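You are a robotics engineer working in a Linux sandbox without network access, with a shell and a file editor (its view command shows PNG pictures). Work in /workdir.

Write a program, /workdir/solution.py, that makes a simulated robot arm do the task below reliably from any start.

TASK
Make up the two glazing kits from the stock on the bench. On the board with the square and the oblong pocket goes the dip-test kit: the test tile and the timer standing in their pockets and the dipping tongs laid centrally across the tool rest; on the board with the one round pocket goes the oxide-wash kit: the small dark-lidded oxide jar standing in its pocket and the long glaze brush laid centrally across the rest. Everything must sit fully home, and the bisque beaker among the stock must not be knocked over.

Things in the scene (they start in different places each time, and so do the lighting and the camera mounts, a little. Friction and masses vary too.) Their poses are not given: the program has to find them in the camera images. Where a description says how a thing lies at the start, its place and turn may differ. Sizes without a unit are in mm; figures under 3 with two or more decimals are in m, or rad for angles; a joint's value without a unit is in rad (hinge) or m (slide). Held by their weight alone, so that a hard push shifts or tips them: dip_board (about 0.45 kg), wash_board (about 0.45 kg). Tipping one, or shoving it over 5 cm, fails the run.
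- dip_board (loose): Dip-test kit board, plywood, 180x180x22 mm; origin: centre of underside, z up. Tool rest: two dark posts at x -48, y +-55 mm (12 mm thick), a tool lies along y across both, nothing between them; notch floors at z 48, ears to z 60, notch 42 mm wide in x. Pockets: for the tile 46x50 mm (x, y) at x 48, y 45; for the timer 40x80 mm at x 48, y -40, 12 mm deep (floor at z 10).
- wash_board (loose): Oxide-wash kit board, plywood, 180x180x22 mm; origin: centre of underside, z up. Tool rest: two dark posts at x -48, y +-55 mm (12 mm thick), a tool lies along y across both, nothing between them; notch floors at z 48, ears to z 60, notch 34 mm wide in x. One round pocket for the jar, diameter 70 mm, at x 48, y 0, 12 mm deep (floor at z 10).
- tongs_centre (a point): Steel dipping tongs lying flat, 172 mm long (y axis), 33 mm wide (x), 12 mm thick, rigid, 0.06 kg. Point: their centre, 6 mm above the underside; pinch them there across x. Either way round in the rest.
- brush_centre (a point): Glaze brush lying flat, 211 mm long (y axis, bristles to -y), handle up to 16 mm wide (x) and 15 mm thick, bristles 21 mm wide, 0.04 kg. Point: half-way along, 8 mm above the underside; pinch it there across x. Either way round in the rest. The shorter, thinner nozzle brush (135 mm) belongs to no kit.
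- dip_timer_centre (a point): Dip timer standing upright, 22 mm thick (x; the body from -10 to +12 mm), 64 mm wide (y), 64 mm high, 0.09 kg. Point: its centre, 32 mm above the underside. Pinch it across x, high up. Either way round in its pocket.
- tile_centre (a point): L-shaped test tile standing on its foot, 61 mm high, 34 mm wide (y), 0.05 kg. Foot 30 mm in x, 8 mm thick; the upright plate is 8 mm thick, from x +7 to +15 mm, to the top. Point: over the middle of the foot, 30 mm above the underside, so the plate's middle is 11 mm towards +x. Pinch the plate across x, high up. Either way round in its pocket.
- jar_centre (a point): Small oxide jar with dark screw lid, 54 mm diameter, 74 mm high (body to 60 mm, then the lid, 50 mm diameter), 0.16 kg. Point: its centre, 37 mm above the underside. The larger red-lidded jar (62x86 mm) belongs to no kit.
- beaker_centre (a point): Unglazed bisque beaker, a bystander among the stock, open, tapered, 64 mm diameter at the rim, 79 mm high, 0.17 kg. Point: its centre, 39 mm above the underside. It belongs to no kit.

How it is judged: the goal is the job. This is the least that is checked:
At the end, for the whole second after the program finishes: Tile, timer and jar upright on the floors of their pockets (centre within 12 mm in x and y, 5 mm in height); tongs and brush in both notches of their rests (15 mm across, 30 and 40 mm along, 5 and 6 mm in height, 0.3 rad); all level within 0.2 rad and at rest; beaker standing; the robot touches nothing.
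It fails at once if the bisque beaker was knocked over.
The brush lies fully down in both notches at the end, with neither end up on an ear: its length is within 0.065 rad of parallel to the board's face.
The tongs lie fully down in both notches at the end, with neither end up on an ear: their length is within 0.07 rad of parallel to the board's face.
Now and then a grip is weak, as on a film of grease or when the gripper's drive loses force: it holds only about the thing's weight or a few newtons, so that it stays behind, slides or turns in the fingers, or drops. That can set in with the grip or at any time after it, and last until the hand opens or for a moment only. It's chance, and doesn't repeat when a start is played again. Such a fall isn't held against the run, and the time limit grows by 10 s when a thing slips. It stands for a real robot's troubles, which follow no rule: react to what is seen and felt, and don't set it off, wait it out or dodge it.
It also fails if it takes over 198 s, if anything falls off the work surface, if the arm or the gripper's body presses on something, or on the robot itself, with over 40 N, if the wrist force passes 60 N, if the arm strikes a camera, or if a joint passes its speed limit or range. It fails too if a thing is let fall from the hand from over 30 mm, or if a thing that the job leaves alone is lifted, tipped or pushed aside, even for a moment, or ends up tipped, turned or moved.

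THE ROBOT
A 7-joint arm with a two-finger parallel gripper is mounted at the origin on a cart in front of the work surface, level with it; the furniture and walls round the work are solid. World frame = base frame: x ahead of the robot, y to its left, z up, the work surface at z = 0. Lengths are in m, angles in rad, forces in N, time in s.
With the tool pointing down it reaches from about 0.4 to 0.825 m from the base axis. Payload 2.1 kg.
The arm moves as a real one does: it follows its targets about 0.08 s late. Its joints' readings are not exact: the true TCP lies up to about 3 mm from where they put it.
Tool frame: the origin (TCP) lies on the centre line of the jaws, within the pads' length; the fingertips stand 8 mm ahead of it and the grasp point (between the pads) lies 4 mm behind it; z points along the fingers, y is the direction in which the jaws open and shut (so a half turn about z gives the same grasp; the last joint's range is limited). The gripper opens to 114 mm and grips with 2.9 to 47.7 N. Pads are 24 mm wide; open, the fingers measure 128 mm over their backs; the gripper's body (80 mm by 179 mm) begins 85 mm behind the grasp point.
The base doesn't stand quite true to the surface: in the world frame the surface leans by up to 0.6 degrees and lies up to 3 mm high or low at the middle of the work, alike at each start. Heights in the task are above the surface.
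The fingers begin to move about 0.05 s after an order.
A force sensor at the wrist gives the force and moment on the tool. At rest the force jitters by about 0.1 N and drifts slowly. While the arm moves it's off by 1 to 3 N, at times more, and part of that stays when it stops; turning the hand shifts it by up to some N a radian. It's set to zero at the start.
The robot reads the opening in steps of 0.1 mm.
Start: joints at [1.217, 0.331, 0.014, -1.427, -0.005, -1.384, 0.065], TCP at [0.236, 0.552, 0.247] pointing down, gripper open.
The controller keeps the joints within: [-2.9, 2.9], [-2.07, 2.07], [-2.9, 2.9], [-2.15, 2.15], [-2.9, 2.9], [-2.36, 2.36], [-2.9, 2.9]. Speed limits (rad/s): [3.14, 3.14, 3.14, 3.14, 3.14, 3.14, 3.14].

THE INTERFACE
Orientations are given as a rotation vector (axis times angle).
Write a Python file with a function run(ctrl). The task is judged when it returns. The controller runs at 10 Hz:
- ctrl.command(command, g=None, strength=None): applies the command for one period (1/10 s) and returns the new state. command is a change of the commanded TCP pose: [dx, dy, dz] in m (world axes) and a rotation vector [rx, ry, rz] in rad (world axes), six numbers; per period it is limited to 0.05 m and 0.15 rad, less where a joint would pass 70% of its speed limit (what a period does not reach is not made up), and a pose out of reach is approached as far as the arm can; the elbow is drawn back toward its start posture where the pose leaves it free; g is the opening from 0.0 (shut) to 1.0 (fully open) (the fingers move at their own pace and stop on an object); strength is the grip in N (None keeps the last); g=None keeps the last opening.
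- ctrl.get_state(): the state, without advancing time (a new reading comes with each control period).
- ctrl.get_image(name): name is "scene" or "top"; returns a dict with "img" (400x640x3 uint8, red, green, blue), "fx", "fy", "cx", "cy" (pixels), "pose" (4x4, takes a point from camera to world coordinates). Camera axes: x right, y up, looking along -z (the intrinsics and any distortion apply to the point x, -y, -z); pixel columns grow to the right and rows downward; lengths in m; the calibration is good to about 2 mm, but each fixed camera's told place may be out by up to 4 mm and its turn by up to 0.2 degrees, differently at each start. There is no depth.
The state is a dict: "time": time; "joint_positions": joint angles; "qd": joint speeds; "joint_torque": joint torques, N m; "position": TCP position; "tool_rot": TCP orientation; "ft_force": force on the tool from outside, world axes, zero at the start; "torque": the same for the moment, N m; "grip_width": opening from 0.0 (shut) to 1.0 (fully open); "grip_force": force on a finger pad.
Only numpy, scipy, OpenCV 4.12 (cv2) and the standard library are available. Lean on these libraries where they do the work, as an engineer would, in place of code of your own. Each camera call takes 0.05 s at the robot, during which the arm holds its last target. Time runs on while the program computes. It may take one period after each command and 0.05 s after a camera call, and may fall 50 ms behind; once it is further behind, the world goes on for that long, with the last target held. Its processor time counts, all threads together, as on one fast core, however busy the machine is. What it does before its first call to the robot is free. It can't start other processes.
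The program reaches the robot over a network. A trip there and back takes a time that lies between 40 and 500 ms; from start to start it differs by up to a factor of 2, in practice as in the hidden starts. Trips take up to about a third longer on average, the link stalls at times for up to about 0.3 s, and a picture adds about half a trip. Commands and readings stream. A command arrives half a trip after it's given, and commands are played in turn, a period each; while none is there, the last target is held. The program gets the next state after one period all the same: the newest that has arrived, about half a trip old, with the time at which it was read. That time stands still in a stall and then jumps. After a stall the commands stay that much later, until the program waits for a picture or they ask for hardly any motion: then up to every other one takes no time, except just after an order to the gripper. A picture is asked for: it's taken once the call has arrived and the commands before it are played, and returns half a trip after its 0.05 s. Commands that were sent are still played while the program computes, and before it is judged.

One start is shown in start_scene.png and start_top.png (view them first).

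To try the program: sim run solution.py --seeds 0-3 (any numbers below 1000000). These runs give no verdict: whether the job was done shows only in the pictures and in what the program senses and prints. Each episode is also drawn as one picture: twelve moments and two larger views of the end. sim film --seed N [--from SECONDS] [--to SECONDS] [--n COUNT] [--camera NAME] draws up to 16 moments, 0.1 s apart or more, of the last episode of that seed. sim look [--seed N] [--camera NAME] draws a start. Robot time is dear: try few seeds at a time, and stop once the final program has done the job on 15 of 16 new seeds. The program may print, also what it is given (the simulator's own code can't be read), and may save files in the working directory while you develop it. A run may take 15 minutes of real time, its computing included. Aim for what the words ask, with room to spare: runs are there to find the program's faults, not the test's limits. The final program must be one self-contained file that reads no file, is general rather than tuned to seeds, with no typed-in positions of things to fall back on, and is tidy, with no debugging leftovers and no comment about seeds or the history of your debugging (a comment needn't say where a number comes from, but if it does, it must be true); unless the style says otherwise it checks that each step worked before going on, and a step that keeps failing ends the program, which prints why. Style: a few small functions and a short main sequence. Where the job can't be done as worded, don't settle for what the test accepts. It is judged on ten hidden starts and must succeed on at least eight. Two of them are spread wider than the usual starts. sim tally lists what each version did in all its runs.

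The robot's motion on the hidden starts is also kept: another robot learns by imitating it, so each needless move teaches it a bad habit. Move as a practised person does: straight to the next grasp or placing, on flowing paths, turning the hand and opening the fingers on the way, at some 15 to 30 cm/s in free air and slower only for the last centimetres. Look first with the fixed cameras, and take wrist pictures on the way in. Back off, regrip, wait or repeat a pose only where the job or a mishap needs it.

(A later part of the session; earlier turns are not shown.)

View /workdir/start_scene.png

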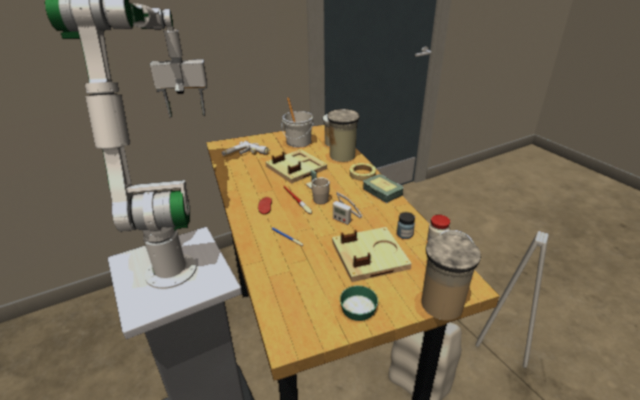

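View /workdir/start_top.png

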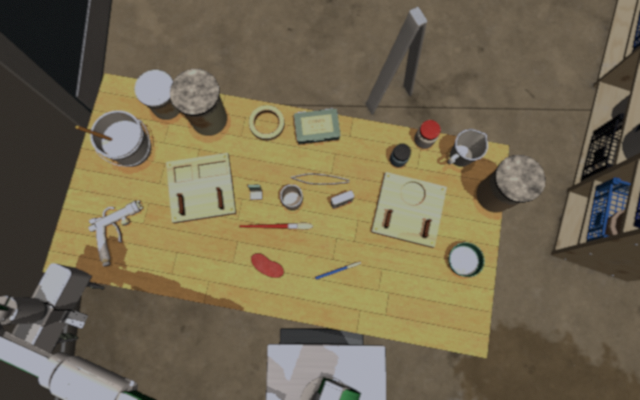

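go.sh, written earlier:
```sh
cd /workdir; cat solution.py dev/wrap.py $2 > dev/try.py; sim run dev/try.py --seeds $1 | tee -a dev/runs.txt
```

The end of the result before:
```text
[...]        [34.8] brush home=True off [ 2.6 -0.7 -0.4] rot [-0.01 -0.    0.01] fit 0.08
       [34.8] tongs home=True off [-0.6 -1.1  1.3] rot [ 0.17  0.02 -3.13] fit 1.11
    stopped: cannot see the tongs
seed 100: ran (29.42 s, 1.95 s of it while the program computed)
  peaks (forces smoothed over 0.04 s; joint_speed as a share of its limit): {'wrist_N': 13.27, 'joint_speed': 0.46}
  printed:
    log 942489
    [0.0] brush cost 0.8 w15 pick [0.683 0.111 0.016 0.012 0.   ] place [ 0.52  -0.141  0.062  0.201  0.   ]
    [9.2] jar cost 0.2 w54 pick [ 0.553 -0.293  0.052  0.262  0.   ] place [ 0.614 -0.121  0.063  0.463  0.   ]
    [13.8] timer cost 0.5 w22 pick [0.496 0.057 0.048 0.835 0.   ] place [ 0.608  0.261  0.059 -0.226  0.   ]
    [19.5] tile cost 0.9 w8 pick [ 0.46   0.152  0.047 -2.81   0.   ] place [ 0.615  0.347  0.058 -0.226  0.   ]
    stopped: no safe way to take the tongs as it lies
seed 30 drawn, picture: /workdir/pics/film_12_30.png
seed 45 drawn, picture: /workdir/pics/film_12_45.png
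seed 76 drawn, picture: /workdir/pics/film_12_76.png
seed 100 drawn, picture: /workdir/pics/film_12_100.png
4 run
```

```bash
cd /workdir; cat > dev/rv.py <<'E'
import sys,pickle;sys.path.insert(0,'.')
from solution import *
rgb=lambda f:((f@np.linalg.inv(OPPONENT).T+1)*(180,138,88)).clip(0,255).astype('u1')[...,::-1]
class C:
    def __init__(s,L):s.L=L;s.i=0
    def get_image(s,n):return next(d for m,_,d in s.L['img'][s.i:] if m==n)
def load(id,k):
    L=pickle.load(open(f'logs/{id}.pkl','rb'));c=C(L);V=[View(c,'top'),View(c,'scene')];e=[e for e in L['ev'] if e[0]=='review'][k];c.i=e[1]
    for v,p in zip(V,e[4]):v.pose=p;v.look()
    return V,dict(e[3]),e[2]
def tiles(V,n,W):
    r=[]
    for v in V:
        P=Patch(v,n,W[n],W,margin=16);l,pal=P.draw(W[n])
        for x in(P.seen,soften(pal[l])):
            f=min(470/x.shape[1],380/x.shape[0]);r.append(cv2.warpAffine(rgb(x).copy(),np.array([[f,0,0],[0,f,0.]]),(470,380),flags=2))
    return np.hstack(r)
if __name__=='__main__':
    rows=[]
    for a in sys.argv[1:]:
        id,k,n=a.split(':');V,W,H=load(id,int(k))
        try:review(V,W,H)
        except Exception as e:print(e)
        off=np.linalg.inv(home(n,W))@W[n];print(a,is_home(n,W),W[n][:3,3].round(3),(off[:3,3]*1e3).round(1),off[2,:3].round(2),[round(misfit([v],n,W[n],W),2) for v in V]);rows.append(tiles(V,n,W))
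    cv2.imwrite('v.png',np.vstack(rows))
E
python dev/rv.py 943731:0:tile 943731:1:tile 942259:0:tongs 775113:0:tongs; python dev/tr.py 943731 30.5 36.8;python dev/tr.py 943731 40.5 45.8
python - <<'E'
import pickle,numpy as np
L=pickle.load(open('/workdir/logs/942489.pkl','rb'))
for n,p in L['ev'][0][3].items():print(n,p[:3,3].round(3),np.arctan2(p[1,0],p[0,0]).round(2))
for a,g,s in L['cmd']:
    if np.linalg.norm(s['ft_force'])>4:print(s['time'],s['position'].round(3),s['ft_force'].round(1),s['grip_width']*114)
E
```

View /workdir/v.png

View /workdir/pics/film_12_100.png

```text
943731:0:tile False [0.635 0.398 0.055] [-6.5 -4.1  9.9] [-0.03 -0.1   0.99] [np.float64(0.19), np.float64(0.74)]
943731:1:tile True [0.641 0.397 0.051] [-0.6 -5.9  6.6] [-0.07 -0.12  0.99] [np.float64(0.23), np.float64(0.7)]
cannot see the tongs
942259:0:tongs True [0.441 0.395 0.06 ] [-0.6 -1.1  1.3] [-0.11 -0.02  0.99] [np.float64(1.06), np.float64(1.16)]
775113:0:tongs True [0.408 0.364 0.059] [5.3 0.4 1.2] [-0.15  0.01  0.99] [np.float64(0.48), np.float64(0.5)]
30.58 [ 573.9 -260.2   82.6] [ 572.7 -253.6  111.9] 62 62.1 0.0 [ 0.2 -1.7  0.2] [-5.3 -3.2  0.4]
30.68 [ 573.9 -260.2   66.8] [ 573.1 -262.2  100.3] 62 62.1 0.0 [-1.2 -2.3  0.8] [-6.3  2.6 -1.6]
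30.78 [ 573.9 -260.2   55.3] [ 575.1 -262.9   83.4] 62 62.1 0.0 [-0.4 -1.1 -0.8] [ 0.6 -1.4 -3.3]
30.88 [ 573.9 -260.2   48.6] [ 575.3 -261.7   67.4] 62 62.1 0.0 [-0.2 -0.9 -0.3] [-1.3 -3.4 -0. ]
30.98 [ 573.9 -260.2   46.6] [ 575.1 -260.7   55.5] 62 62.1 0.0 [-0.1 -1.  -0.3] [ 0.5 -1.5 -3.1]
31.08 [ 573.9 -260.2   46.3] [ 574.8 -260.4   48.7] 62 62.1 0.0 [-0.9 -0.5 -0.4] [ 1.3 -1.  -0.5]
31.18 [ 573.9 -260.2   46.3] [ 574.8 -260.4   46.6] 0.0 62.1 0.0 [-0.4 -0.9 -0.3] [-0.4 -1.7 -2.6]
31.28 [ 573.9 -260.2   46.3] [ 574.7 -260.6   46. ] 0.0 61.1 0.0 [-0.1 -1.1 -0. ] [-1.3 -0.6 -1.9]
31.38 [ 573.9 -260.2   46.3] [ 574.4 -260.6   45.4] 0.0 50.6 0.0 [-0.5 -1.2  0.2] [ 0.1 -0.9 -0.5]
31.48 [ 573.9 -260.2   46.3] [ 574.2 -260.6   44.8] 0.0 37.3 0.0 [-0.4 -1.   0.2] [ 0.1 -1.5 -0.1]
31.58 [ 573.9 -260.2   46.3] [ 574.1 -260.6   44.7] 0.0 34.4 16.0 [-0.5 -0.7  2.4] [ 4.7 -2.3 -1.6]
31.68 [ 573.9 -260.2   49.6] [ 574.1 -260.6   44.7] 0.0 34.4 16.0 [-0.4 -0.8  1.6] [ 0.9 -3.1 -1.7]
31.78 [ 573.9 -260.2   57.7] [ 574.1 -260.5   44.9] 0.0 34.4 16.0 [-0.4 -0.8 -0.9] [ 1.  -1.9 -0.8]
31.88 [ 573.9 -260.2   70.5] [ 572.9 -259.9   47.8] 0.0 34.4 16.0 [-0.6 -1.1 -1.1] [-1.9 -0.5 -2.7]
31.98 [ 573.9 -260.2   87.7] [ 570.6 -259.1   55.5] 0.0 34.4 16.0 [-1.  -0.7 -1.3] [-1.2 -1.8 -0.5]
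32.08 [ 573.9 -260.2  105.7] [ 571.  -259.4   69.8] 0.0 34.4 16.0 [-1.  -1.7 -1.2] [-2.6 -1.  -1.9]
32.18 [ 574.1 -259.2  123. ] [ 573.3 -260.4   87.7] 0.0 34.4 16.0 [-0.7 -1.  -0.4] [-1.9  0.6 -0.9]
32.28 [ 574.9 -251.7  136.1] [ 574.1 -260.6  106. ] 0.0 34.4 16.0 [-1.  -1.6 -0.3] [-1.6 -1.   0.1]
32.38 [ 576.6 -237.2  144.3] [ 574.  -260.   122.9] 0.0 34.4 16.0 [-0.7 -1.8 -0.2] [-7.3 -0.3 -0.1]
32.48 [ 579.2 -215.4  147.7] [ 574.2 -253.7  135.9] 0.0 34.4 16.0 [-0.1 -0.9 -0.1] [-10.8   0.7   0.3]
32.58 [ 582.3 -188.8  147.8] [ 576.7 -238.2  145. ] 0.0 34.4 16.0 [-1.8 -1.9  0.5] [-8.   1.9  0. ]
32.68 [ 585.4 -161.9  147.8] [ 581.7 -215.6  149. ] 0.0 34.4 16.0 [-1.2 -2.6  0.7] [-5.5  1.3  0.6]
32.78 [ 588.5 -135.1  147.8] [ 584.3 -187.5  148.9] 0.0 34.4 16.0 [-1.2 -2.3 -0.4] [-0.3  0.1 -0.5]
32.88 [ 591.7 -108.3  147.8] [ 587.9 -159.4  148.8] 0.0 34.4 16.0 [-0.4 -1.2  0.9] [ 0.2 -1.1 -0.9]
32.98 [594.8 -81.5 147.8] [ 591.4 -131.1  148.8] 0.0 34.4 16.0 [-1.3 -0.8 -0.3] [0.7 0.6 0.5]
33.08 [597.9 -54.7 147.8] [ 594.4 -104.2  148.8] 0.0 34.4 16.0 [-0.6 -0.9 -1.1] [-0.1  0.9 -1. ]
33.18 [601.1 -27.8 147.8] [597.5 -77.3 148.8] 0.0 34.4 16.0 [-1.9 -1.7 -1.4] [-0.7  0.1 -1.5]
33.28 [604.2  -1.  147.8] [600.4 -50.4 148.9] 0.0 34.4 16.0 [-0.8 -1.1 -0.1] [-1.2  0.2 -2.6]
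33.38 [607.3  25.8 147.8] [603.2 -23.5 148.6] 0.0 34.4 16.0 [-0.9 -0.7 -0.4] [ 0.1 -1.3 -1.8]
33.48 [610.4  52.6 147.8] [604.    3.3 148.8] 0.0 34.4 16.0 [-0.1 -0.3 -0.2] [ 0.5 -0.4 -0.7]
33.58 [613.6  79.4 147.8] [605.4  29.8 149.5] 0.0 34.4 16.0 [ 0.  -1.   0.5] [-0.2  0.4  0.6]
33.68 [616.7 106.2 147.8] [608.5  56.5 149.7] 0.0 34.4 16.0 [-1.3 -1.2 -1.1] [-0.4  0.6 -0.6]
33.78 [619.8 133.1 147.8] [611.9  83.3 149.8] 0.0 34.4 16.0 [-0.6 -0.1 -0.8] [ 0.7 -1.1 -0.6]
33.88 [623.  159.9 147.8] [615.5 110.2 149.8] 0.0 34.4 16.0 [-0.6 -1.1 -0.4] [-0.1 -0.4  0.2]
33.98 [626.1 186.7 147.8] [619.  137.1 149.9] 0.0 34.4 16.0 [-0.7 -1.  -1.8] [ 0.7 -0.1  0.2]
34.08 [629.2 213.5 147.8] [622.2 164.  149.9] 0.0 34.4 16.0 [-0.9 -1.2  0.1] [ 0.4 -2.9  2.5]
34.18 [632.4 240.3 147.8] [625.3 190.8 150. ] 0.0 34.4 16.0 [-0.1 -0.3  0.2] [-0.6  0.4 -1.6]
34.28 [635.5 267.2 147.8] [628.3 217.6 150. ] 0.0 34.4 16.0 [-1.2 -1.  -0.5] [0.7 0.3 1. ]
34.38 [638.6 294.  147.8] [631.3 244.4 150.1] 0.0 34.4 16.0 [-0.6 -1.4 -1.4] [-0.7  0.6 -0.8]
34.48 [641.7 320.8 147.8] [634.3 271.2 150.1] 0.0 34.4 16.0 [-0.6 -1.7 -0.3] [-1.8  1.1 -1.2]
34.58 [644.9 347.6 147.8] [637.4 298.  150.2] 0.0 34.4 16.0 [-1.8 -0.7 -1.7] [-1.   0.2 -0.8]
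34.68 [647.8 372.5 146.5] [640.4 324.9 150.3] 0.0 34.4 16.0 [-2.  -2.  -0.2] [-2.3  1.1  2.8]
34.78 [649.9 390.4 140.5] [643.4 351.7 150.1] 0.0 34.4 16.0 [-0.6 -0.7  0.4] [ 3.2 -0.7 -1.1]
34.88 [651.1 401.2 129.7] [646.  376.4 148.3] 0.0 34.4 16.0 [-0.3 -0.1  0.8] [ 6.1 -2.  -0.8]
34.98 [651.6 404.8 114.2] [647.6 394.5 142.1] 0.0 34.4 16.0 [-0.   0.1 -0.9] [10.  -2.6  0.5]
35.08 [651.6 404.8  96.7] [648.8 404.6 130.2] 0.0 34.4 16.0 [-0.3 -0.6  0.4] [ 9.5 -4.9  0.9]
35.18 [651.6 404.8  82.5] [651.3 408.5 115.4] 0.0 34.4 16.0 [ 0.2 -1.2  0.4] [ 4.5 -0.7  0.2]
35.28 [651.6 404.8  72. ] [652.5 406.1  97.8] 0.0 34.4 16.0 [-0.5 -0.7 -0.5] [-0.  -0.7 -0.5]
35.38 [651.6 404.8  65.3] [653.  404.3  82.7] 0.0 34.4 16.0 [-0.6 -0.8 -1. ] [ 1.  -1.5  0.6]
35.48 [651.6 404.8  61.8] [653.1 403.3  71.8] 0.0 34.4 16.0 [-1.1 -0.  -0.8] [1.3 0.2 1.5]
35.58 [651.6 404.8  59.4] [653.1 403.   65.1] 0.0 34.4 16.0 [-0.3 -0.8 -0.8] [ 1.   0.8 -0.4]
35.68 [651.6 404.8  58.1] [652.8 403.4  61.5] 0.0 34.4 16.0 [ 0.1 -0.8 -0.7] [ 1.1 -1.4  0.6]
35.78 [651.6 404.8  57.8] [652.3 404.1  59.2] 0.0 34.4 16.0 [ 0.  -0.6 -0.7] [ 1.4 -0.2 -0.2]
35.88 [651.6 404.8  57.8] [651.7 404.9  57.9] 48 34.4 16.0 [-0.1 -0.9 -0.6] [ 0.2 -0.2 -0.6]
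35.98 [651.6 404.8  57.8] [650.9 405.9  57.5] 48 35.3 0.0 [-0.7 -0.3  0.1] [3.7 0.7 0. ]
36.08 [651.6 404.8  57.8] [651.  405.2  57.3] 48 45.1 0.0 [-0.3 -0.4  0. ] [0.3 0.4 0. ]
36.18 [651.6 404.8  61.1] [651.  404.5  57. ] 48 47.9 0.0 [-0.5 -0.7 -0. ] [-1.1  0.7 -0.5]
36.28 [651.6 404.8  69.1] [650.9 404.1  56.7] 48 48.3 0.0 [-0.4 -0.8 -0.1] [1.8 0.8 2. ]
36.38 [651.6 404.8  82. ] [650.1 403.5  58.1] 48 48.4 0.0 [-0.8 -0.4  0. ] [0.1 0.3 0.5]
36.48 [651.6 404.8  99.2] [649.9 403.3  64.6] 48 48.4 0.0 [-0.1 -0.5 -1. ] [-0.5 -1.   0.1]
36.58 [650.3 404.6 116.6] [650.8 403.6  79.2] 48 48.4 0.0 [ 1.5 -0.2 -0.7] [1.  1.2 0.6]
36.68 [642.6 403.1 130.8] [651.5 404.   98.1] 48 48.4 0.0 [-0.1 -1.  -0.1] [-1.5 -1.7  1. ]
36.78 [628.  400.2 141.7] [650.2 403.6 116.4] 48 48.4 0.0 [ 0.1 -0.5 -0. ] [ 4.3 -5.7 -1.3]
40.69 [265.8 329.9 218.9] [261.5 328.8 219.5] 48 48.4 0.0 [-0.4 -1.   0.2] [-0.4 -1.3 -0.5]
40.79 [277.4 332.  216.1] [261.6 328.6 218.9] 48 48.4 0.0 [-0.7 -0.4  0.9] [ 2.   2.9 -0.8]
40.89 [295.8 335.4 211.6] [265.9 327.5 216.1] 48 48.4 0.0 [-1.4 -0.9 -0.7] [-2.6  4.7 -0. ]
40.99 [320.5 340.  205.7] [277.9 331.  213.9] 48 48.4 0.0 [-1.2 -1.7  0. ] [-3.2  5.2  0.3]
41.09 [346.3 344.8 199.5] [296.8 334.9 209.7] 62 48.4 0.0 [-1.3 -1.4  0.1] [-4.1  8.7  2.7]
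41.19 [372.2 349.6 193.2] [321.6 339.7 203.8] 62 49.4 0.0 [-0.1 -1.2 -0. ] [-1.3 -0.5 -0.1]
41.29 [398.  354.4 187. ] [347.8 344.5 197.4] 62 58.9 0.0 [-1.2 -1.   0.6] [0.6 1.8 1.3]
41.39 [423.8 359.2 180.8] [374.6 350.3 191.1] 62 61.6 0.0 [-0.5 -2.   0.7] [ 1.3  0.9 -0.4]
41.49 [449.7 363.9 174.6] [400.6 355.2 184.8] 62 61.9 0.0 [ 0.3 -0.9  0.1] [ 1.3 -0.4  1. ]
41.59 [475.5 368.7 168.4] [426.7 360.2 178.5] 62 61.9 0.0 [-0.8 -0.5 -0.1] [1.7 0.1 1.5]
41.69 [501.3 373.5 162.1] [452.7 364.8 172.3] 62 62.1 0.0 [ 0.2 -0.5  0.1] [2.2 0.1 2. ]
41.79 [527.2 378.3 155.9] [479.3 368.4 166.1] 62 62.1 0.0 [-0.3 -1.   0. ] [-2.4 -2.5  1.1]
41.89 [553.  383.1 149.7] [505.1 373.1 159.8] 62 62.1 0.0 [ 0.8 -0.6  0.2] [-1.  -2.3  0.1]
41.99 [578.8 387.9 143.5] [530.8 378.  153.5] 62 62.1 0.0 [ 0.3 -0.3  0. ] [-2.1 -2.5  0.2]
42.09 [604.4 392.6 137.1] [556.7 382.8 147.3] 62 62.1 0.0 [-0.4 -1.4  0.3] [ 0.6 -2.8 -3.7]
42.19 [624.9 396.4 128.5] [582.5 387.5 141. ] 62 62.1 0.0 [-0.3 -0.5 -0.6] [ 2.3 -1.7  1.2]
42.29 [638.6 399.  116.7] [607.7 392.  134.2] 62 62.1 0.0 [-0.1 -0.3  1.1] [ 3.1 -6.5 -1.3]
42.39 [645.3 400.2 101.8] [628.7 394.1 125.1] 62 62.1 0.0 [ 0.9 -1.1  1.3] [ 3.7 -9.4 -0.1]
42.49 [646.1 400.3  86.7] [642.3 394.9 113. ] 62 62.1 0.0 [-0.1 -0.6  0.7] [ 2.3 -9.   1.6]
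42.59 [646.1 400.3  75.6] [647.5 396.7  98.5] 62 62.1 0.0 [ 0.9 -1.7  0. ] [-0.9 -3.8 -1.4]
42.69 [646.1 400.3  69.3] [649.2 399.4  86.4] 62 62.1 0.0 [-0.6  0.   0.3] [ 0.8 -4.6  1.8]
42.79 [646.1 400.3  67.5] [647.9 400.4  75.7] 62 62.1 0.0 [-0.3 -0.9  0. ] [ 0.3 -1.8 -0. ]
42.89 [646.1 400.3  67.3] [646.6 401.4  69.5] 62 62.1 0.0 [-0.1 -1.2  0. ] [ 2.7 -3.  -0.7]
42.99 [646.1 400.3  67.3] [645.6 402.5  67.6] 0.0 62.1 0.0 [-0.3 -0.7  0.1] [ 4.1 -0.1 -0.4]
43.09 [646.1 400.3  67.3] [646.1 401.6  67.3] 0.0 61.1 0.0 [-0.3 -0.9  0.3] [ 1.4 -1.4 -0.3]
43.19 [646.1 400.3  67.3] [646.4 400.8  67. ] 0.0 50.6 0.0 [-0.6 -1.1 -0.1] [-0.3 -2.9 -0.1]
43.29 [646.1 400.3  67.3] [646.5 400.4  66.8] 0.0 37.3 0.1 [-0.4 -1.1  0.2] [ 3.4 -3.4  0.8]
43.39 [646.1 400.3  67.3] [646.5 400.3  66.8] 0.0 34.4 16.0 [-0.5 -0.8  1. ] [2.9 2.5 1. ]
43.49 [646.1 400.3  70.6] [646.6 400.3  66.8] 0.0 34.4 16.0 [-0.6 -0.8  1.9] [ 4.8  5.2 -1.5]
43.59 [646.1 400.4  78.5] [646.5 400.3  66.8] 0.0 34.4 16.0 [-0.5 -0.6  2. ] [12.6  1.2  0.4]
43.69 [647.3 401.3  87.6] [644.7 399.   67. ] 0.0 34.4 16.0 [-0.2 -0.6 -1.4] [14.1 -2.4  0.2]
43.79 [648.7 402.5  92.2] [643.7 398.7  72.7] 0.0 34.4 16.0 [-0.6 -1.1 -1.4] [ 8.5  1.6 -1.8]
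43.89 [650.2 403.7  89. ] [646.6 399.5  83.7] 0.0 34.4 16.0 [-0.6 -0.3  0.1] [ 0.1 -4.6 -0.5]
43.99 [651.5 404.7  80.1] [649.  400.9  90. ] 0.0 34.4 16.0 [-0.3 -1.2  0.3] [ 1.  -0.2  0.6]
44.09 [651.6 404.8  70.6] [652.5 402.8  89.4] 0.0 34.4 16.0 [-0.5 -1.1  0.1] [-1.2 -1.6  0.2]
44.19 [651.6 404.8  64.5] [653.9 403.6  83.8] 0.0 34.4 16.0 [-0.4 -1.1  0.1] [-0.6 -1.   1.9]
44.29 [651.6 404.8  61.3] [653.7 404.   73.8] 0.0 34.4 16.0 [-0.  -1.3 -1.2] [ 1.3 -2.8  0.4]
44.39 [651.6 404.8  59.1] [653.5 404.1  66.8] 0.0 34.4 16.0 [ 0.3 -0.2  3.8] [-6.6  1.7 -1. ]
44.49 [651.6 404.8  57.9] [653.8 404.1  66.4] 0.0 34.4 16.0 [-0.2 -0.6  9. ] [1.3 3.7 1.3]
44.59 [653.8 404.1  66.4] [653.9 404.1  66.4] 0.0 34.4 16.0 [-1.2 -1.5 12.6] [-10.   27.   -0.1]
44.69 [653.8 404.1  66.4] [653.9 404.1  66.4] 48 34.4 16.0 [-0.8 -1.1 11.3] [-1.2 16.9  0. ]
44.79 [653.8 404.1  66.4] [653.5 404.1  66.7] 48 35.3 0.0 [-0.1 -0.7  0.3] [-0.5  0.1 -0.7]
44.89 [653.8 404.1  66.4] [652.5 404.   65.3] 48 45.0 0.0 [-0.4 -0.7 -0. ] [2.4 0.6 0.9]
44.99 [653.8 404.1  69.7] [652.2 404.3  64.7] 48 47.9 0.0 [-0.1 -1.   0.1] [ 2.5 -0.4 -0.2]
45.09 [653.8 404.1  77.8] [652.7 404.1  65.2] 48 48.3 0.0 [-0.4 -1.3 -0.1] [0.4 0.5 0.5]
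45.19 [653.8 404.1  90.6] [652.9 403.6  67.1] 48 48.4 0.0 [-0.2 -1.  -0.3] [ 0.7  0.7 -0.8]
45.29 [653.8 404.1 107.8] [652.6 403.1  73.7] 48 48.4 0.0 [-0.8 -1.4 -0.1] [ 2.6 -1.4 -1.5]
45.39 [649.8 403.3 123.8] [653.4 403.3  88.3] 48 48.4 0.0 [-0.  -1.4  0.1] [ 0.3 -2.1  0.2]
45.49 [638.7 401.2 136.5] [653.8 403.3 106.8] 48 48.4 0.0 [ 1.1 -1.  -0. ] [ 1.4 -4.9  0.8]
45.59 [620.8 397.8 145.7] [650.6 401.4 124.2] 48 48.4 0.0 [-0.4 -1.1 -0.6] [-0.1  1.6  0.6]
45.69 [596.3 393.1 151.7] [641.7 398.  138.8] 48 48.4 0.0 [ 1.3 -1.7 -0.7] [ 0.8 -9.6 -1.8]
45.79 [570.3 388.1 157. ] [622.5 395.6 148. ] 48 48.4 0.0 [ 0.7 -1.2  0.4] [ 3.4 -6.9 -1.1]
dip_board [0.569 0.311 0.005] -0.23
wash_board [ 0.567 -0.131  0.004] 0.2
tub [0.8   0.354 0.005] 0.0
other_tub [ 0.577 -0.489  0.003] 0.0
red_jar [ 0.742 -0.289  0.003] 0.0
jar [ 0.553 -0.293  0.04 ] 0.0
beaker [0.57  0.109 0.043] 0.0
timer [0.496 0.057 0.036] 0.83
brush [0.683 0.111 0.013] 0.01
tile [0.449 0.149 0.034] 0.33
tongs [0.422 0.007 0.009] 0.05
27.525 [0.616 0.347 0.068] [-0.4  0.3  6.5] 7.989237273207681
27.625 [0.616 0.348 0.068] [-1.5  1.1 13.7] 7.989237273207681
27.725 [0.617 0.35  0.066] [-1.1  1.9 13.8] 7.989237273207681
27.825 [0.617 0.351 0.066] [-0.1  1.1  6.2] 7.989237273207681
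```

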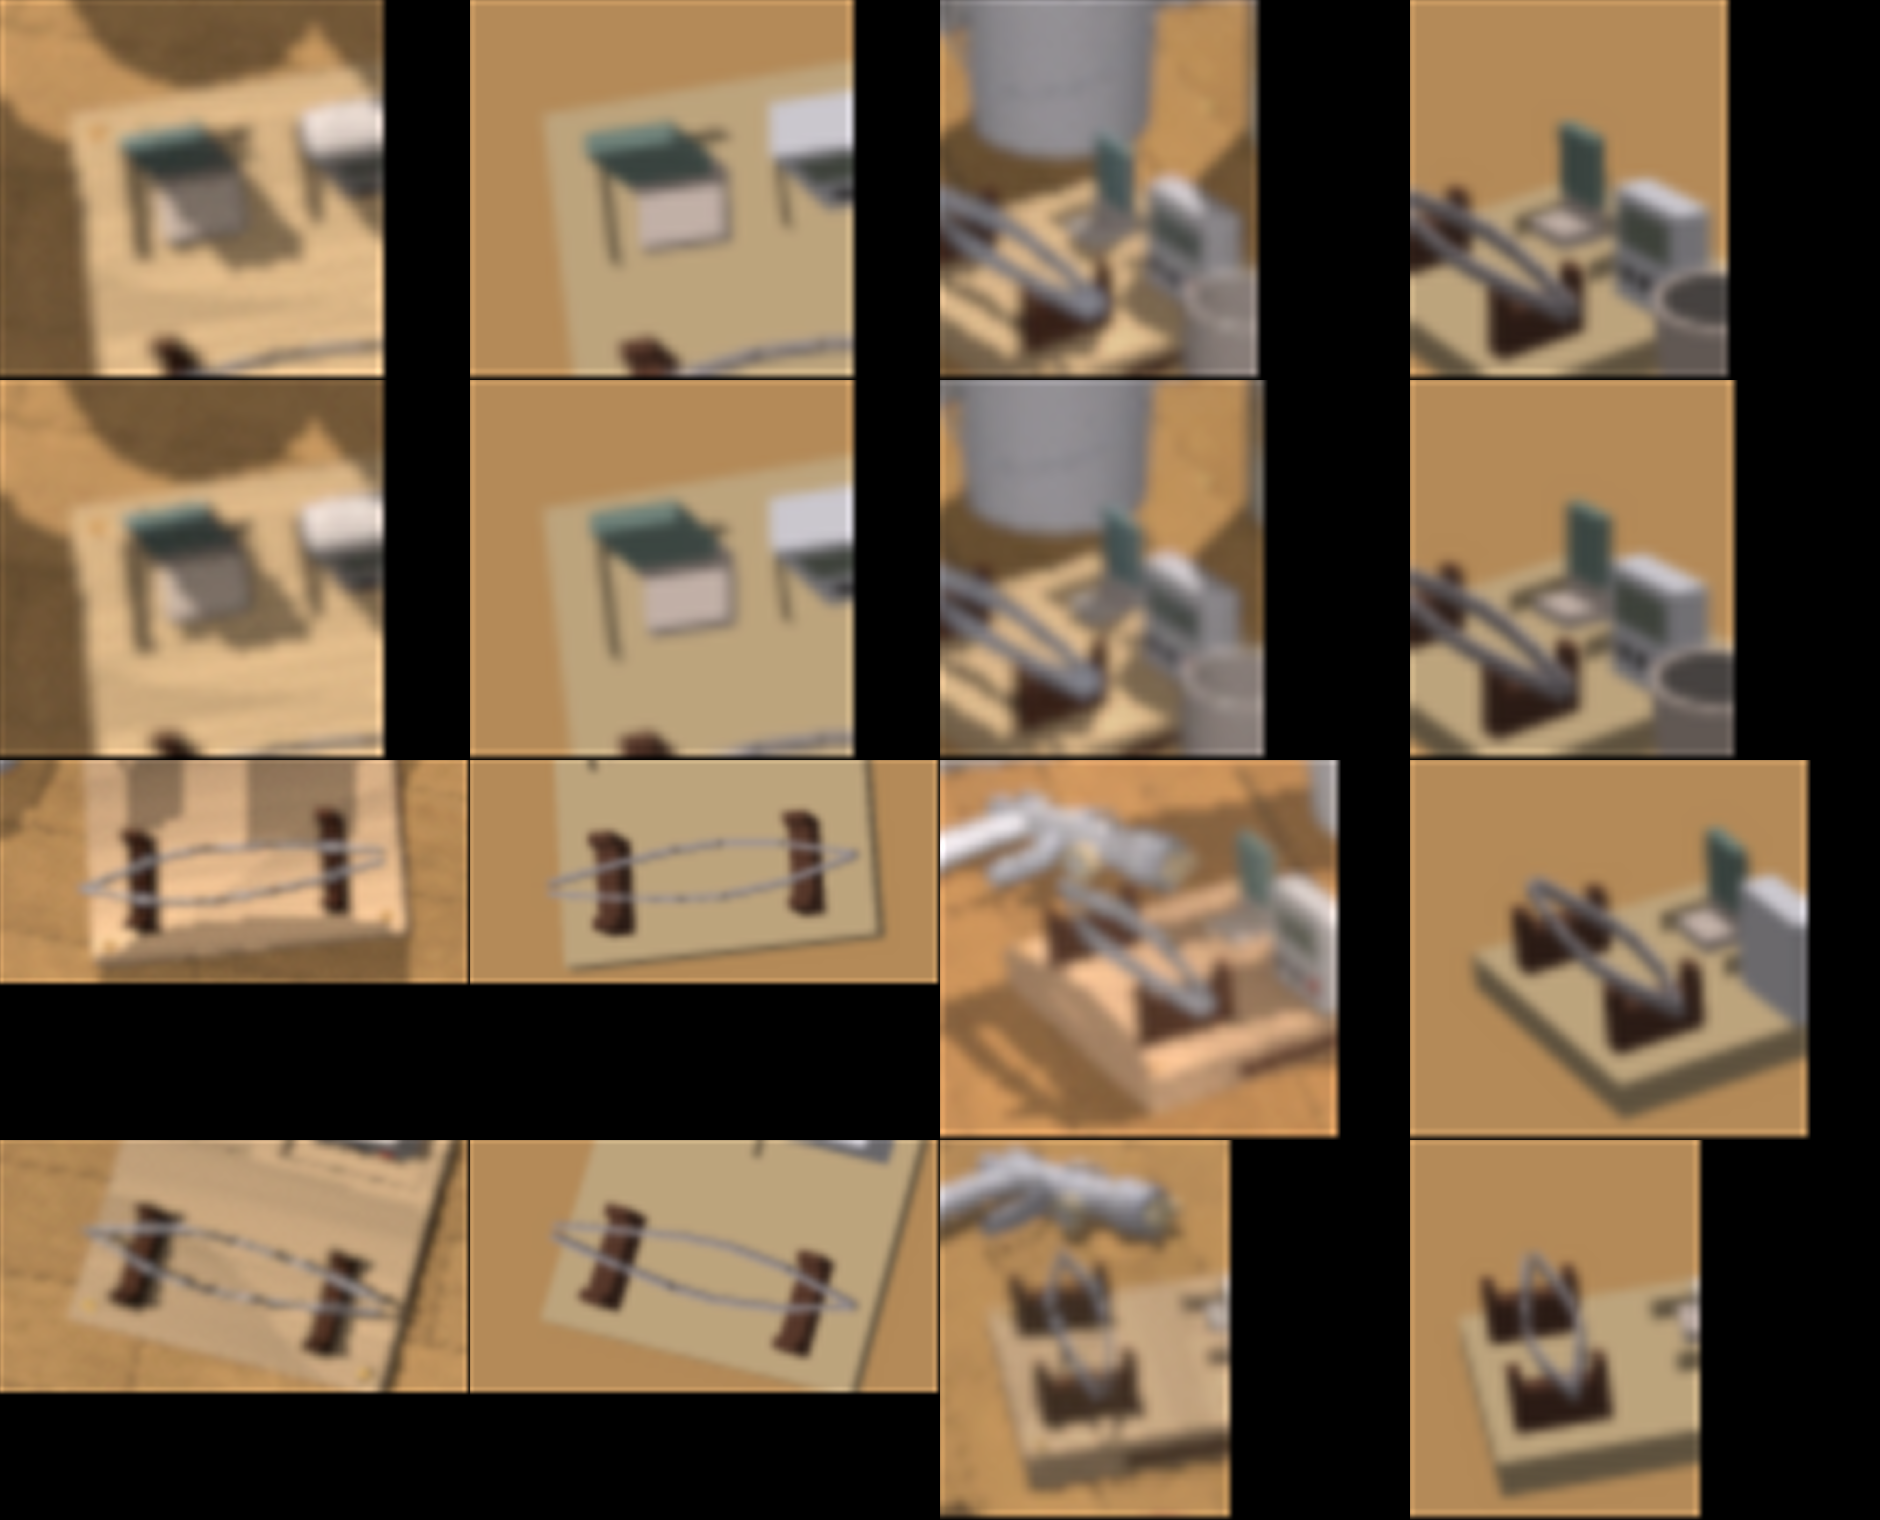

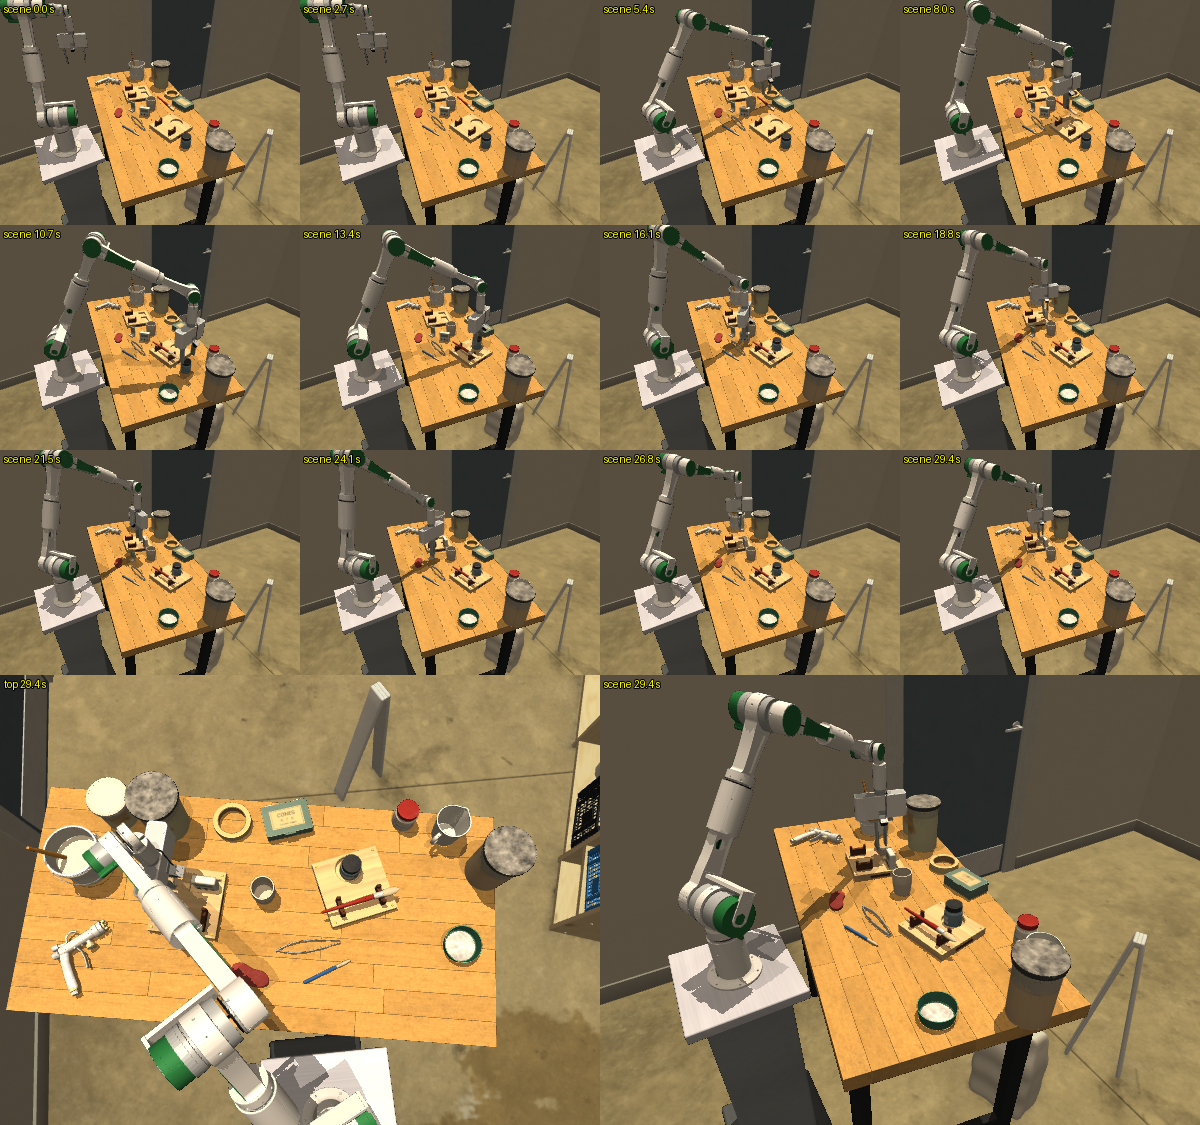

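```bash
cd /workdir; export OMP_NUM_THREADS=1 OPENBLAS_NUM_THREADS=1; PYTHONPATH=dev python - <<'E'
from ed import edit
edit(('        self.look(shot)','    def project'),'''        self.first, self.on_bench = bench + 1.0, (v, u)
        self.look(shot)
        self.backdrop = np.zeros_like(self.image)

    def look(self, shot=None):
        picture = (shot or self.ctrl.get_image(self.name))["img"]
        exposure = np.median((picture[self.on_bench] + 1.0) / self.first, axis=0)
        self.image = (picture / exposure / self.wood - 1).astype(np.float32) @ self.mix.T

    def learn_backdrop(self, world):
        """Keep what the picture shows beyond the drawing of the things that stay put."""
        self.backdrop = self.image.copy()
        fixed = {name: pose for name, pose in world.items() if name not in HOMES}
        for name, pose in fixed.items():
            patch = Patch(self, name, pose, fixed)
            labels, palette = patch.draw(pose)
            patch.backdrop[:] = patch.seen - soften(palette[:, :3].take(labels, axis=0))
        for name in HOMES:
            outline = self.outline(name, world[name])
            cv2.polylines(cv2.fillConvexPoly(self.backdrop, outline, (0, 0, 0)), [outline], True, (0, 0, 0), 5)

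    def outline(self, name, pose):
        return cv2.convexHull(np.int32(self.project(apply(pose, SHAPES[name].points)) + 0.5))

''',
'return low, self.image[low[1]:high[1], low[0]:high[0]]','return low, np.s_[low[1]:high[1], low[0]:high[0]]',
'''        self.corner, self.seen = view.window(apply(pose, SHAPES[name].points), margin)
''','''        self.corner, window = view.window(apply(pose, SHAPES[name].points), margin)
        self.seen, self.backdrop = view.image[window], view.backdrop[window]
''',
'self.palette = np.zeros((1, 3))','self.palette = np.array([[0, 0, 0, 1]])  # a colour for each label, and whether the backdrop adds to it',
'return np.vstack([self.palette, colours]).astype(np.float32)','return np.float32(np.vstack([self.palette, np.insert(colours, 3, name not in HOMES, axis=1)]))',
'    def equations(','''    def picture(self, labels, palette):
        drawing = soften(palette.take(labels, axis=0))
        return drawing[..., :3] + drawing[..., 3:] * self.backdrop

    def equations(''',
'self.seen.reshape(-1, 3) - cover.T @ palette[used]','(self.seen - self.picture(labels, palette)).reshape(-1, 3)',
'palette[used] += tint','palette[used, :3] += tint',
'soften(palette.take(self.draw(nudged(pose, step))[0], axis=0))','self.picture(self.draw(nudged(pose, step))[0], palette)',
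'(soften(palette.take(labels, axis=0)), self.seen, soften(palette.take(empty, axis=0))))','(self.picture(labels, palette), self.seen, self.picture(empty, palette)))',
('    corner, area = view.window(grid','    spectrum ='),'''    corner, window = view.window(grid(*AREA.T, [0]), 0)
    image, bench = unshadowed(view.image - view.backdrop), bench_outline(view.image[window])
    for other, pose in known.items():
        cv2.fillConvexPoly(image, view.outline(other, pose), (0, 0, 0))
    area = image[window]
    size = [fft.next_fast_len(n, True) for n in area.shape[:2]]
''',
'unshadowed(soften(palette.take(labels, axis=0))), near)','unshadowed(soften(palette[:, :3].take(labels, axis=0))), near)',
'''    corner, area = top.window(grid(*AREA.T, [height]), 0)
''','''    corner, window = top.window(grid(*AREA.T, [height]), 0)
    area = top.image[window]
''','soften(p.draw(at)[1][p.draw(at)[0]])','p.picture(*p.draw(at))',
'''    reconcile(views, world)
''','''    reconcile(views, world)
    for view in views:
        view.learn_backdrop(world)
''',
('def hand_frames','def hand_poses'),'''def level_frames(hands):
    hands = np.atleast_2d(hands)
    frames = np.tile(np.eye(4), (len(hands), 1, 1))
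    frames[:, :3, :3] = (Rotation.from_euler("ZX", hands[:, 3:]) * DOWN).as_matrix()
    frames[:, :3, 3] = hands[:, :3]
    return frames


def wrists(frames):
    return (frames[:, :3, 3] - TOOL * frames[:, :3, 2] - SHOULDER * UP).T


def hand_frames(hands):
    """Tool frames for hand poses. Near the base the wrist leans out a little, as the elbow can fold no further."""
    frames = level_frames(hands)
    x, y, z = wrists(frames)
    lean = ((np.sqrt((FOLDED ** 2 - z * z).clip(0)) - np.hypot(x, y)) / TOOL).clip(0, 0.2)
    turn = np.c_[-y, x, 0 * z] * (lean / np.hypot(x, y))[:, None]
    frames[:, :3, :3] = Rotation.from_rotvec(turn).as_matrix() @ frames[:, :3, :3]
    return frames


''','x, y, z = (frames[:, :3, 3] - TOOL * frames[:, :3, 2] - SHOULDER * UP).T','x, y, z = wrists(frames)',
'held = pose @ hand_frames(','held = pose @ level_frames(',
'BODY = ','FOLDED = 0.452  # least distance kept between shoulder and wrist\nBODY = ',
('        effort = (dislike','        for slack'),'''        turn = np.abs(places[:, 3] - pick[3])  # the more a thing is turned, the less the cameras' errors cancel
        effort = (dislike + np.linalg.norm(pick[:2] - hand[:2]) + 0.12 * abs(pick[3] - hand[3])
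                  + 0.15 * turn + 0.2 * turn ** 2 + 0.2 * np.linalg.norm(places[:, :2] - pick[:2], axis=1))
''',
'''    for name in BOARDS:
        pose = fit(views, name, world[name], world)
''','''    for name in (*BOARDS, "beaker"):
        pose = fit(views, name, world[name], world)
''' if 0 else '''    for name in BOARDS:
        pose = fit(views, name, world[name], world)
''')
E
python dev/rv.py 943731:0:tile 943731:1:tile 942259:0:tongs 775113:0:tongs;python dev/t3.py | grep -E '!!|INF|NOPATH|cannot|>-[23]|y-[23]\.[2-9]'; sh dev/go.sh 100,2-8 || true
```

```text
943731:0:tile False [0.635 0.398 0.055] [-6.8 -4.4 10.7] [-0.03 -0.1   0.99] [np.float64(0.19), np.float64(0.69)]
86 cannot see both boards
76 cannot see both boards
seed 100: ran (35.31 s, 2.4 s of it while the program computed)
  peaks (forces smoothed over 0.04 s; joint_speed as a share of its limit): {'wrist_N': 27.22, 'joint_speed': 0.51}
  printed:
    log 425479
    [0.0] brush cost 0.8 w15 pick [0.683 0.111 0.016 0.012 0.   ] place [ 0.52  -0.141  0.062  0.201  0.   ]
    [9.2] jar cost 0.2 w54 pick [ 0.553 -0.293  0.052  0.262  0.   ] place [ 0.614 -0.121  0.063  0.463  0.   ]
    [13.7] tongs cost 0.5 w33 pick [0.422 0.007 0.015 0.053 0.   ] place [ 0.522  0.322  0.065 -0.226  0.   ]
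    [19.4] timer cost 0.8 w22 pick [0.496 0.057 0.048 0.835 0.   ] place [ 0.608  0.261  0.059 -0.226  0.   ]
    [25.1] tile cost 1.1 w34 pick [ 0.46   0.152  0.047 -1.239  0.   ] place [ 0.636  0.342  0.058 -1.796  0.   ]
       [32.9] brush home=True off [-1.8  1.8  1.4] rot [-0.02  0.   -0.  ] fit 0.08
       [32.9] jar home=True off [ 0.7 -0.3 -0.3] rot [-0.03  0.02 -0.  ] fit 0.07
       [32.9] tongs home=True off [1.5 0.4 0.4] rot [-0.01 -0.01 -0.  ] fit 0.19
       [32.9] timer home=True off [-1.3 -4.8 -2.9] rot [-0.08  0.09 -0.05] fit 0.18
       [32.9] tile home=True off [ 1.2 -5.3  0.1] rot [-0.04  0.04 -0.15] fit 0.16
    both kits are made up
seed 2: ran (36.87 s, 1.96 s of it while the program computed)
  peaks (forces smoothed over 0.04 s; joint_speed as a share of its limit): {'wrist_N': 10.72, 'joint_speed': 0.31}
  printed:
    log 682827
    [0.0] jar cost 0.6 w54 pick [ 0.598  0.227  0.053 -0.524  0.   ] place [ 0.619 -0.247  0.062 -0.742  0.   ]
    [8.8] tile cost 0.4 w8 pick [ 0.56  -0.088  0.047 -0.453  0.   ] place [ 0.621  0.426  0.058 -0.204  0.   ]
    [14.8] tongs cost 0.6 w33 pick [ 0.592  0.076  0.015 -0.063  0.   ] place [ 0.507  0.404  0.064 -0.204  0.   ]
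    [20.9] brush cost 0.6 w15 pick [ 0.455 -0.032  0.015  0.057  0.   ] place [ 0.525 -0.226  0.061 -0.218  0.   ]
    [26.9] timer cost 0.6 w22 pick [0.664 0.027 0.048 0.456 0.   ] place [ 0.594  0.345  0.059 -0.204  0.   ]
       [34.4] jar home=True off [ 0.6  0.1 -1.5] rot [-0.01 -0.06  0.  ] fit 0.04
       [34.4] tile home=True off [ 2.4 -1.6  0.8] rot [-0.01 -0.03 -0.04] fit 0.30
       [34.4] tongs home=True off [0.9 0.6 0.5] rot [0.04 0.08 0.  ] fit 0.38
       [34.4] brush home=True off [ 2.6  1.7 -0.4] rot [-0.01 -0.   -0.01] fit 0.05
       [34.4] timer home=True off [ 1.8 -2.4 -0. ] rot [-0.06 -0.03 -0.02] fit 0.09
    both kits are made up
seed 3: ran (33.41 s, 1.97 s of it while the program computed)
  peaks (forces smoothed over 0.04 s; joint_speed as a share of its limit): {'wrist_N': 6.99, 'joint_speed': 0.3}
  printed:
    log 636710
    [0.0] jar cost 0.7 w54 pick [ 0.608  0.059  0.053 -0.524  0.   ] place [ 0.539  0.334  0.064 -0.689  0.   ]
    [8.4] brush cost 0.5 w15 pick [ 0.67   0.049  0.016 -0.115  0.   ] place [ 0.445  0.35   0.063 -0.165  0.   ]
    [14.9] tongs cost 0.5 w33 pick [0.476 0.009 0.014 0.078 0.   ] place [ 0.418 -0.214  0.063  0.039  0.   ]
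    [20.6] timer cost 0.3 w22 pick [ 0.605 -0.093  0.048 -0.045  0.   ] place [ 0.515 -0.251  0.057  0.039  0.   ]
    [25.3] tile cost 0.2 w8 pick [ 0.664 -0.186  0.047 -0.031  0.   ] place [ 0.524 -0.165  0.056  0.039  0.   ]
       [31.2] jar home=True off [ 1.4 -1.   0.2] rot [ 0.04 -0.04 -0.  ] fit 0.05
       [31.2] brush home=True off [ 0.3 -0.6 -1.9] rot [-0.03  0.   -0.  ] fit 0.06
       [31.2] tongs home=True off [0.  1.  1.3] rot [ 0.    0.04 -0.  ] fit 0.10
       [31.2] timer home=True off [ 2.   1.  -1.1] rot [-0.06  0.    3.14] fit 0.10
       [31.2] tile home=True off [ 0.6 -1.5  0.1] rot [ 0.   -0.03 -0.03] fit 0.06
    both kits are made up
seed 4: ran (34.05 s, 2.05 s of it while the program computed)
  peaks (forces smoothed over 0.04 s; joint_speed as a share of its limit): {'wrist_N': 6.95, 'joint_speed': 0.31}
  printed:
    log 954942
    [0.0] tile cost 0.7 w8 pick [0.607 0.166 0.047 0.011 0.   ] place [ 0.559  0.354  0.058 -0.21   0.   ]
    [7.5] jar cost 0.4 w54 pick [ 0.567  0.083  0.053 -0.262  0.   ] place [ 0.527 -0.216  0.062 -0.43   0.   ]
    [13.2] timer cost 0.4 w22 pick [ 0.547 -0.026  0.048  0.122  0.   ] place [ 0.532  0.273  0.059 -0.21   0.   ]
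    [18.4] brush cost 0.4 w15 pick [0.448 0.04  0.016 0.223 0.   ] place [ 0.432 -0.2    0.061 -0.169  0.   ]
    [23.8] tongs cost 0.6 w33 pick [0.668 0.058 0.015 0.262 0.   ] place [ 0.445  0.333  0.064 -0.21   0.   ]
       [31.5] tile home=True off [-3.9 -2.  -0.1] rot [ 0.   -0.   -0.03] fit 0.14
       [31.5] jar home=True off [-4.2  0.3 -1.1] rot [-0.03 -0.02  0.  ] fit 0.05
       [31.5] timer home=True off [-3.6 -3.6 -2.5] rot [-0.03  0.02 -0.01] fit 0.16
       [31.5] brush home=True off [-3.7  0.2  1.6] rot [-0.01 -0.    0.02] fit 0.07
       [31.5] tongs home=True off [-3.2 -3.1 -0.6] rot [-0.21  0.02 -3.12] fit 0.26
    both kits are made up
seed 5: ran (42.29 s, 3.0 s of it while the program computed)
  peaks (forces smoothed over 0.04 s; joint_speed as a share of its limit): {'wrist_N': 15.95, 'joint_speed': 0.36}
  printed:
    log 798187
    [0.0] jar cost 0.7 w54 pick [ 0.595  0.14   0.053 -0.524  0.   ] place [ 0.571  0.372  0.064 -0.75   0.   ]
    [7.7] tile cost 0.5 w8 pick [0.62  0.067 0.047 0.063 0.   ] place [ 0.55  -0.165  0.056 -0.111  0.   ]
    [13.4] timer cost 0.3 w22 pick [ 0.584 -0.021  0.048  0.189  0.   ] place [ 0.53  -0.249  0.057 -0.111  0.   ]
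    [18.6] brush cost 0.5 w15 pick [ 0.676  0.087  0.016 -0.184  0.   ] place [ 0.478  0.394  0.063 -0.227  0.   ]
    [24.9] tongs cost 0.4 w33 pick [0.48  0.155 0.015 0.117 0.   ] place [ 0.438 -0.198  0.063 -0.111  0.   ]
       [32.3] jar home=False off [ 0.2 -2.6  8. ] rot [ 0.07 -0.05  0.  ] fit 0.08
       [32.3] tile home=True off [-0.1  0.5  0.3] rot [-0.   -0.03 -0.03] fit 0.14
       [32.3] timer home=True off [ 0.2  1.3 -0.6] rot [ 0.05 -0.03 -0.  ] fit 0.14
       [32.3] brush home=True off [ 1.4 -0.9 -2.8] rot [-0.04 -0.   -0.01] fit 0.08
       [32.3] tongs home=True off [-0.7  3.8  2.8] rot [-0.09  0.01 -3.13] fit 0.25
    [32.3] jar cost 0.5 w54 pick [ 0.57   0.369  0.072 -0.75   0.082] place [ 0.571  0.372  0.064 -0.75   0.   ]
       [40.1] jar home=True off [4.4 2.5 3.9] rot [ 0.07 -0.03  0.  ] fit 0.05
       [40.1] tile home=True off [ 0.3  1.  -0.6] rot [ 0.   -0.02 -0.02] fit 0.15
       [40.1] timer home=True off [ 0.2  1.2 -0.7] rot [ 0.04 -0.03 -0.  ] fit 0.14
       [40.1] brush home=True off [ 1.4 -0.8 -2.4] rot [-0.03 -0.   -0.01] fit 0.19
       [40.1] tongs home=True off [-0.7  3.7  2.9] rot [-0.1   0.02 -3.13] fit 0.22
    both kits are made up
seed 6: ran (45.62 s, 9.1 s of it while the program computed)
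  peaks (forces smoothed over 0.04 s; joint_speed as a share of its limit): {'wrist_N': 31.75, 'joint_speed': 0.45}
  printed:
    log 741849
    [0.0] brush cost 0.6 w15 pick [ 0.532  0.137  0.016 -0.36   0.   ] place [ 0.418 -0.217  0.061 -0.086  0.   ]
    [8.3] timer cost 0.3 w22 pick [ 0.463 -0.019  0.048  0.103  0.   ] place [ 0.472  0.337  0.059 -0.059  0.   ]
    [13.4] jar cost 0.3 w54 pick [ 0.653  0.223  0.054 -0.     0.   ] place [ 0.514 -0.226  0.062 -0.086  0.   ]
    [17.9] tile cost 0.2 w8 pick [ 0.646  0.046  0.047 -0.036  0.   ] place [ 0.487  0.421  0.058 -0.059  0.   ]
    tile: the jaws shut to 0 mm instead of 8 mm
       [22.6] brush home=True off [ 0.7 -1.1  1.6] rot [-0.01 -0.    0.  ] fit 0.05
       [22.6] timer home=True off [-1.4 -1.5  0.5] rot [-0.    0.06 -0.01] fit 0.26
       [22.6] jar home=False off [152.5 438.2 -20.7] rot [-1.26  1.19  1.24] fit 0.10
       [22.6] tile home=False off [ 180.6 -365.3  -11.9] rot [-0.02  0.04 -0.05] fit 0.08
    [22.6] tongs cost 0.5 w33 pick [ 0.687 -0.031  0.015 -0.018  0.   ] place [ 0.378  0.383  0.064 -0.059  0.   ]
    [32.2] tile cost 0.7 w8 pick [ 0.646  0.045  0.045 -0.115 -0.021] place [ 0.487  0.421  0.058 -0.059  0.   ]
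    tile: the jaws shut to 0 mm instead of 8 mm
       [38.9] brush home=True off [ 0.7 -1.1  1.4] rot [-0.02 -0.    0.  ] fit 0.05
       [38.9] timer home=True off [-1.3 -1.1 -2.1] rot [-0.    0.08  0.  ] fit 0.14
       [38.9] jar home=False off [152.5 438.1 -20.7] rot [-1.27  1.21  1.23] fit 0.10
       [38.9] tile home=False off [ 173.6 -369.   -11.8] rot [-0.01  0.04 -0.07] fit 0.08
       [38.9] tongs home=False off [  3.3   3.2 -16.3] rot [0.14 0.24 3.04] fit 1.20
    stopped: cannot see the tongs
seed 7: ran (33.07 s, 2.04 s of it while the program computed)
  peaks (forces smoothed over 0.04 s; joint_speed as a share of its limit): {'wrist_N': 4.27, 'joint_speed': 0.33}
  printed:
    log 118943
    [0.0] tongs cost 0.7 w33 pick [ 0.435  0.027  0.014 -0.122  0.   ] place [ 0.472 -0.206  0.063 -0.14   0.   ]
    [8.4] timer cost 0.3 w22 pick [ 0.514  0.015  0.048 -0.037  0.   ] place [ 0.562 -0.259  0.057 -0.14   0.   ]
    [13.3] tile cost 0.3 w8 pick [ 0.612 -0.067  0.047 -0.427  0.   ] place [ 0.584 -0.177  0.056 -0.14   0.   ]
    [17.8] jar cost 0.3 w54 pick [ 0.601  0.062  0.053 -0.262  0.   ] place [ 0.598  0.315  0.064 -0.096  0.   ]
    [22.9] brush cost 0.4 w15 pick [0.679 0.047 0.016 0.176 0.   ] place [0.504 0.299 0.063 0.165 0.   ]
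       [30.6] tongs home=True off [-0.7  2.9  1.9] rot [-0.22 -0.01 -3.13] fit 0.32
       [30.6] timer home=True off [ 1.2  2.8 -2.5] rot [ 0.02  0.   -0.02] fit 0.11
       [30.6] tile home=True off [ 1.5  0.5 -1.1] rot [ 0.   -0.   -0.02] fit 0.08
       [30.6] jar home=True off [ 0.9 -2.3  0.4] rot [ 0.03 -0.04  0.  ] fit 0.07
       [30.6] brush home=True off [-1.3 -3.3  2. ] rot [-0.02  0.   -0.01] fit 0.07
    both kits are made up
seed 8: ran (36.9 s, 2.05 s of it while the program computed)
  peaks (forces smoothed over 0.04 s; joint_speed as a share of its limit): {'wrist_N': 2.88, 'joint_speed': 0.31}
  printed:
    log 321810
    [0.0] jar cost 0.7 w54 pick [ 0.541 -0.06   0.053 -0.524  0.   ] place [ 0.568 -0.209  0.062 -0.59   0.   ]
    [8.1] timer cost 0.4 w22 pick [ 0.677 -0.207  0.048  0.338  0.   ] place [0.486 0.345 0.059 0.148 0.   ]
    [14.5] tile cost 0.5 w8 pick [ 0.638  0.214  0.047 -0.442  0.   ] place [0.484 0.43  0.058 0.148 0.   ]
    [20.0] tongs cost 0.6 w33 pick [ 0.452  0.058  0.014 -0.242  0.   ] place [0.384 0.37  0.064 0.148 0.   ]
    [26.2] brush cost 0.9 w15 pick [ 0.683  0.142  0.016 -0.262  0.   ] place [ 0.472 -0.203  0.061 -0.066  0.   ]
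       [34.6] jar home=True off [ 2.4  0.9 -0.9] rot [-0.01 -0.05  0.  ] fit 0.06
       [34.6] timer home=True off [ 1.8 -1.8 -2.5] rot [-0.01 -0.02 -0.02] fit 0.12
       [34.6] tile home=True off [ 0.9 -0.  -0.2] rot [-0.   -0.02 -0.02] fit 0.14
       [34.6] tongs home=True off [ 0.3 -1.4  0.1] rot [ 0.13 -0.    3.14] fit 0.19
       [34.6] brush home=True off [-0.2  0.8  1.8] rot [-0.   -0.    0.01] fit 0.15
    both kits are made up
seed 2 drawn, picture: /workdir/pics/film_20_2.png
seed 3 drawn, picture: /workdir/pics/film_20_3.png
seed 4 drawn, picture: /workdir/pics/film_20_4.png
seed 5 drawn, picture: /workdir/pics/film_20_5.png
seed 6 drawn, picture: /workdir/pics/film_20_6.png
seed 7 drawn, picture: /workdir/pics/film_20_7.png
seed 8 drawn, picture: /workdir/pics/film_20_8.png
seed 100 drawn, picture: /workdir/pics/film_20_100.png
8 run
Traceback (most recent call last):
  File "/workdir/dev/rv.py", line 24, in <module>
    off=np.linalg.inv(home(n,W))@W[n];print(a,is_home(n,W),W[n][:3,3].round(3),(off[:3,3]*1e3).round(1),off[2,:3].round(2),[round(misfit([v],n,W[n],W),2) for v in V]);rows.append(tiles(V,n,W))
                                                                                                                                                                                   ~~~~~^^^^^^^
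  File "/workdir/dev/rv.py", line 16, in tiles
    f=min(470/x.shape[1],380/x.shape[0]);r.append(cv2.warpAffine(rgb(x).copy(),np.array([[f,0,0],[0,f,0.]]),(470,380),flags=2))
                                                                 ~~~^^^
  File "/workdir/dev/rv.py", line 3, in <lambda>
    rgb=lambda f:((f@np.linalg.inv(OPPONENT).T+1)*(180,138,88)).clip(0,255).astype('u1')[...,::-1]
                   ~^~~~~~~~~~~~~~~~~~~~~~~~~~
ValueError: matmul: Input operand 1 has a mismatch in its core dimension 0, with gufunc signature (n?,k),(k,m?)->(n?,m?) (size 3 is different from 4)
```

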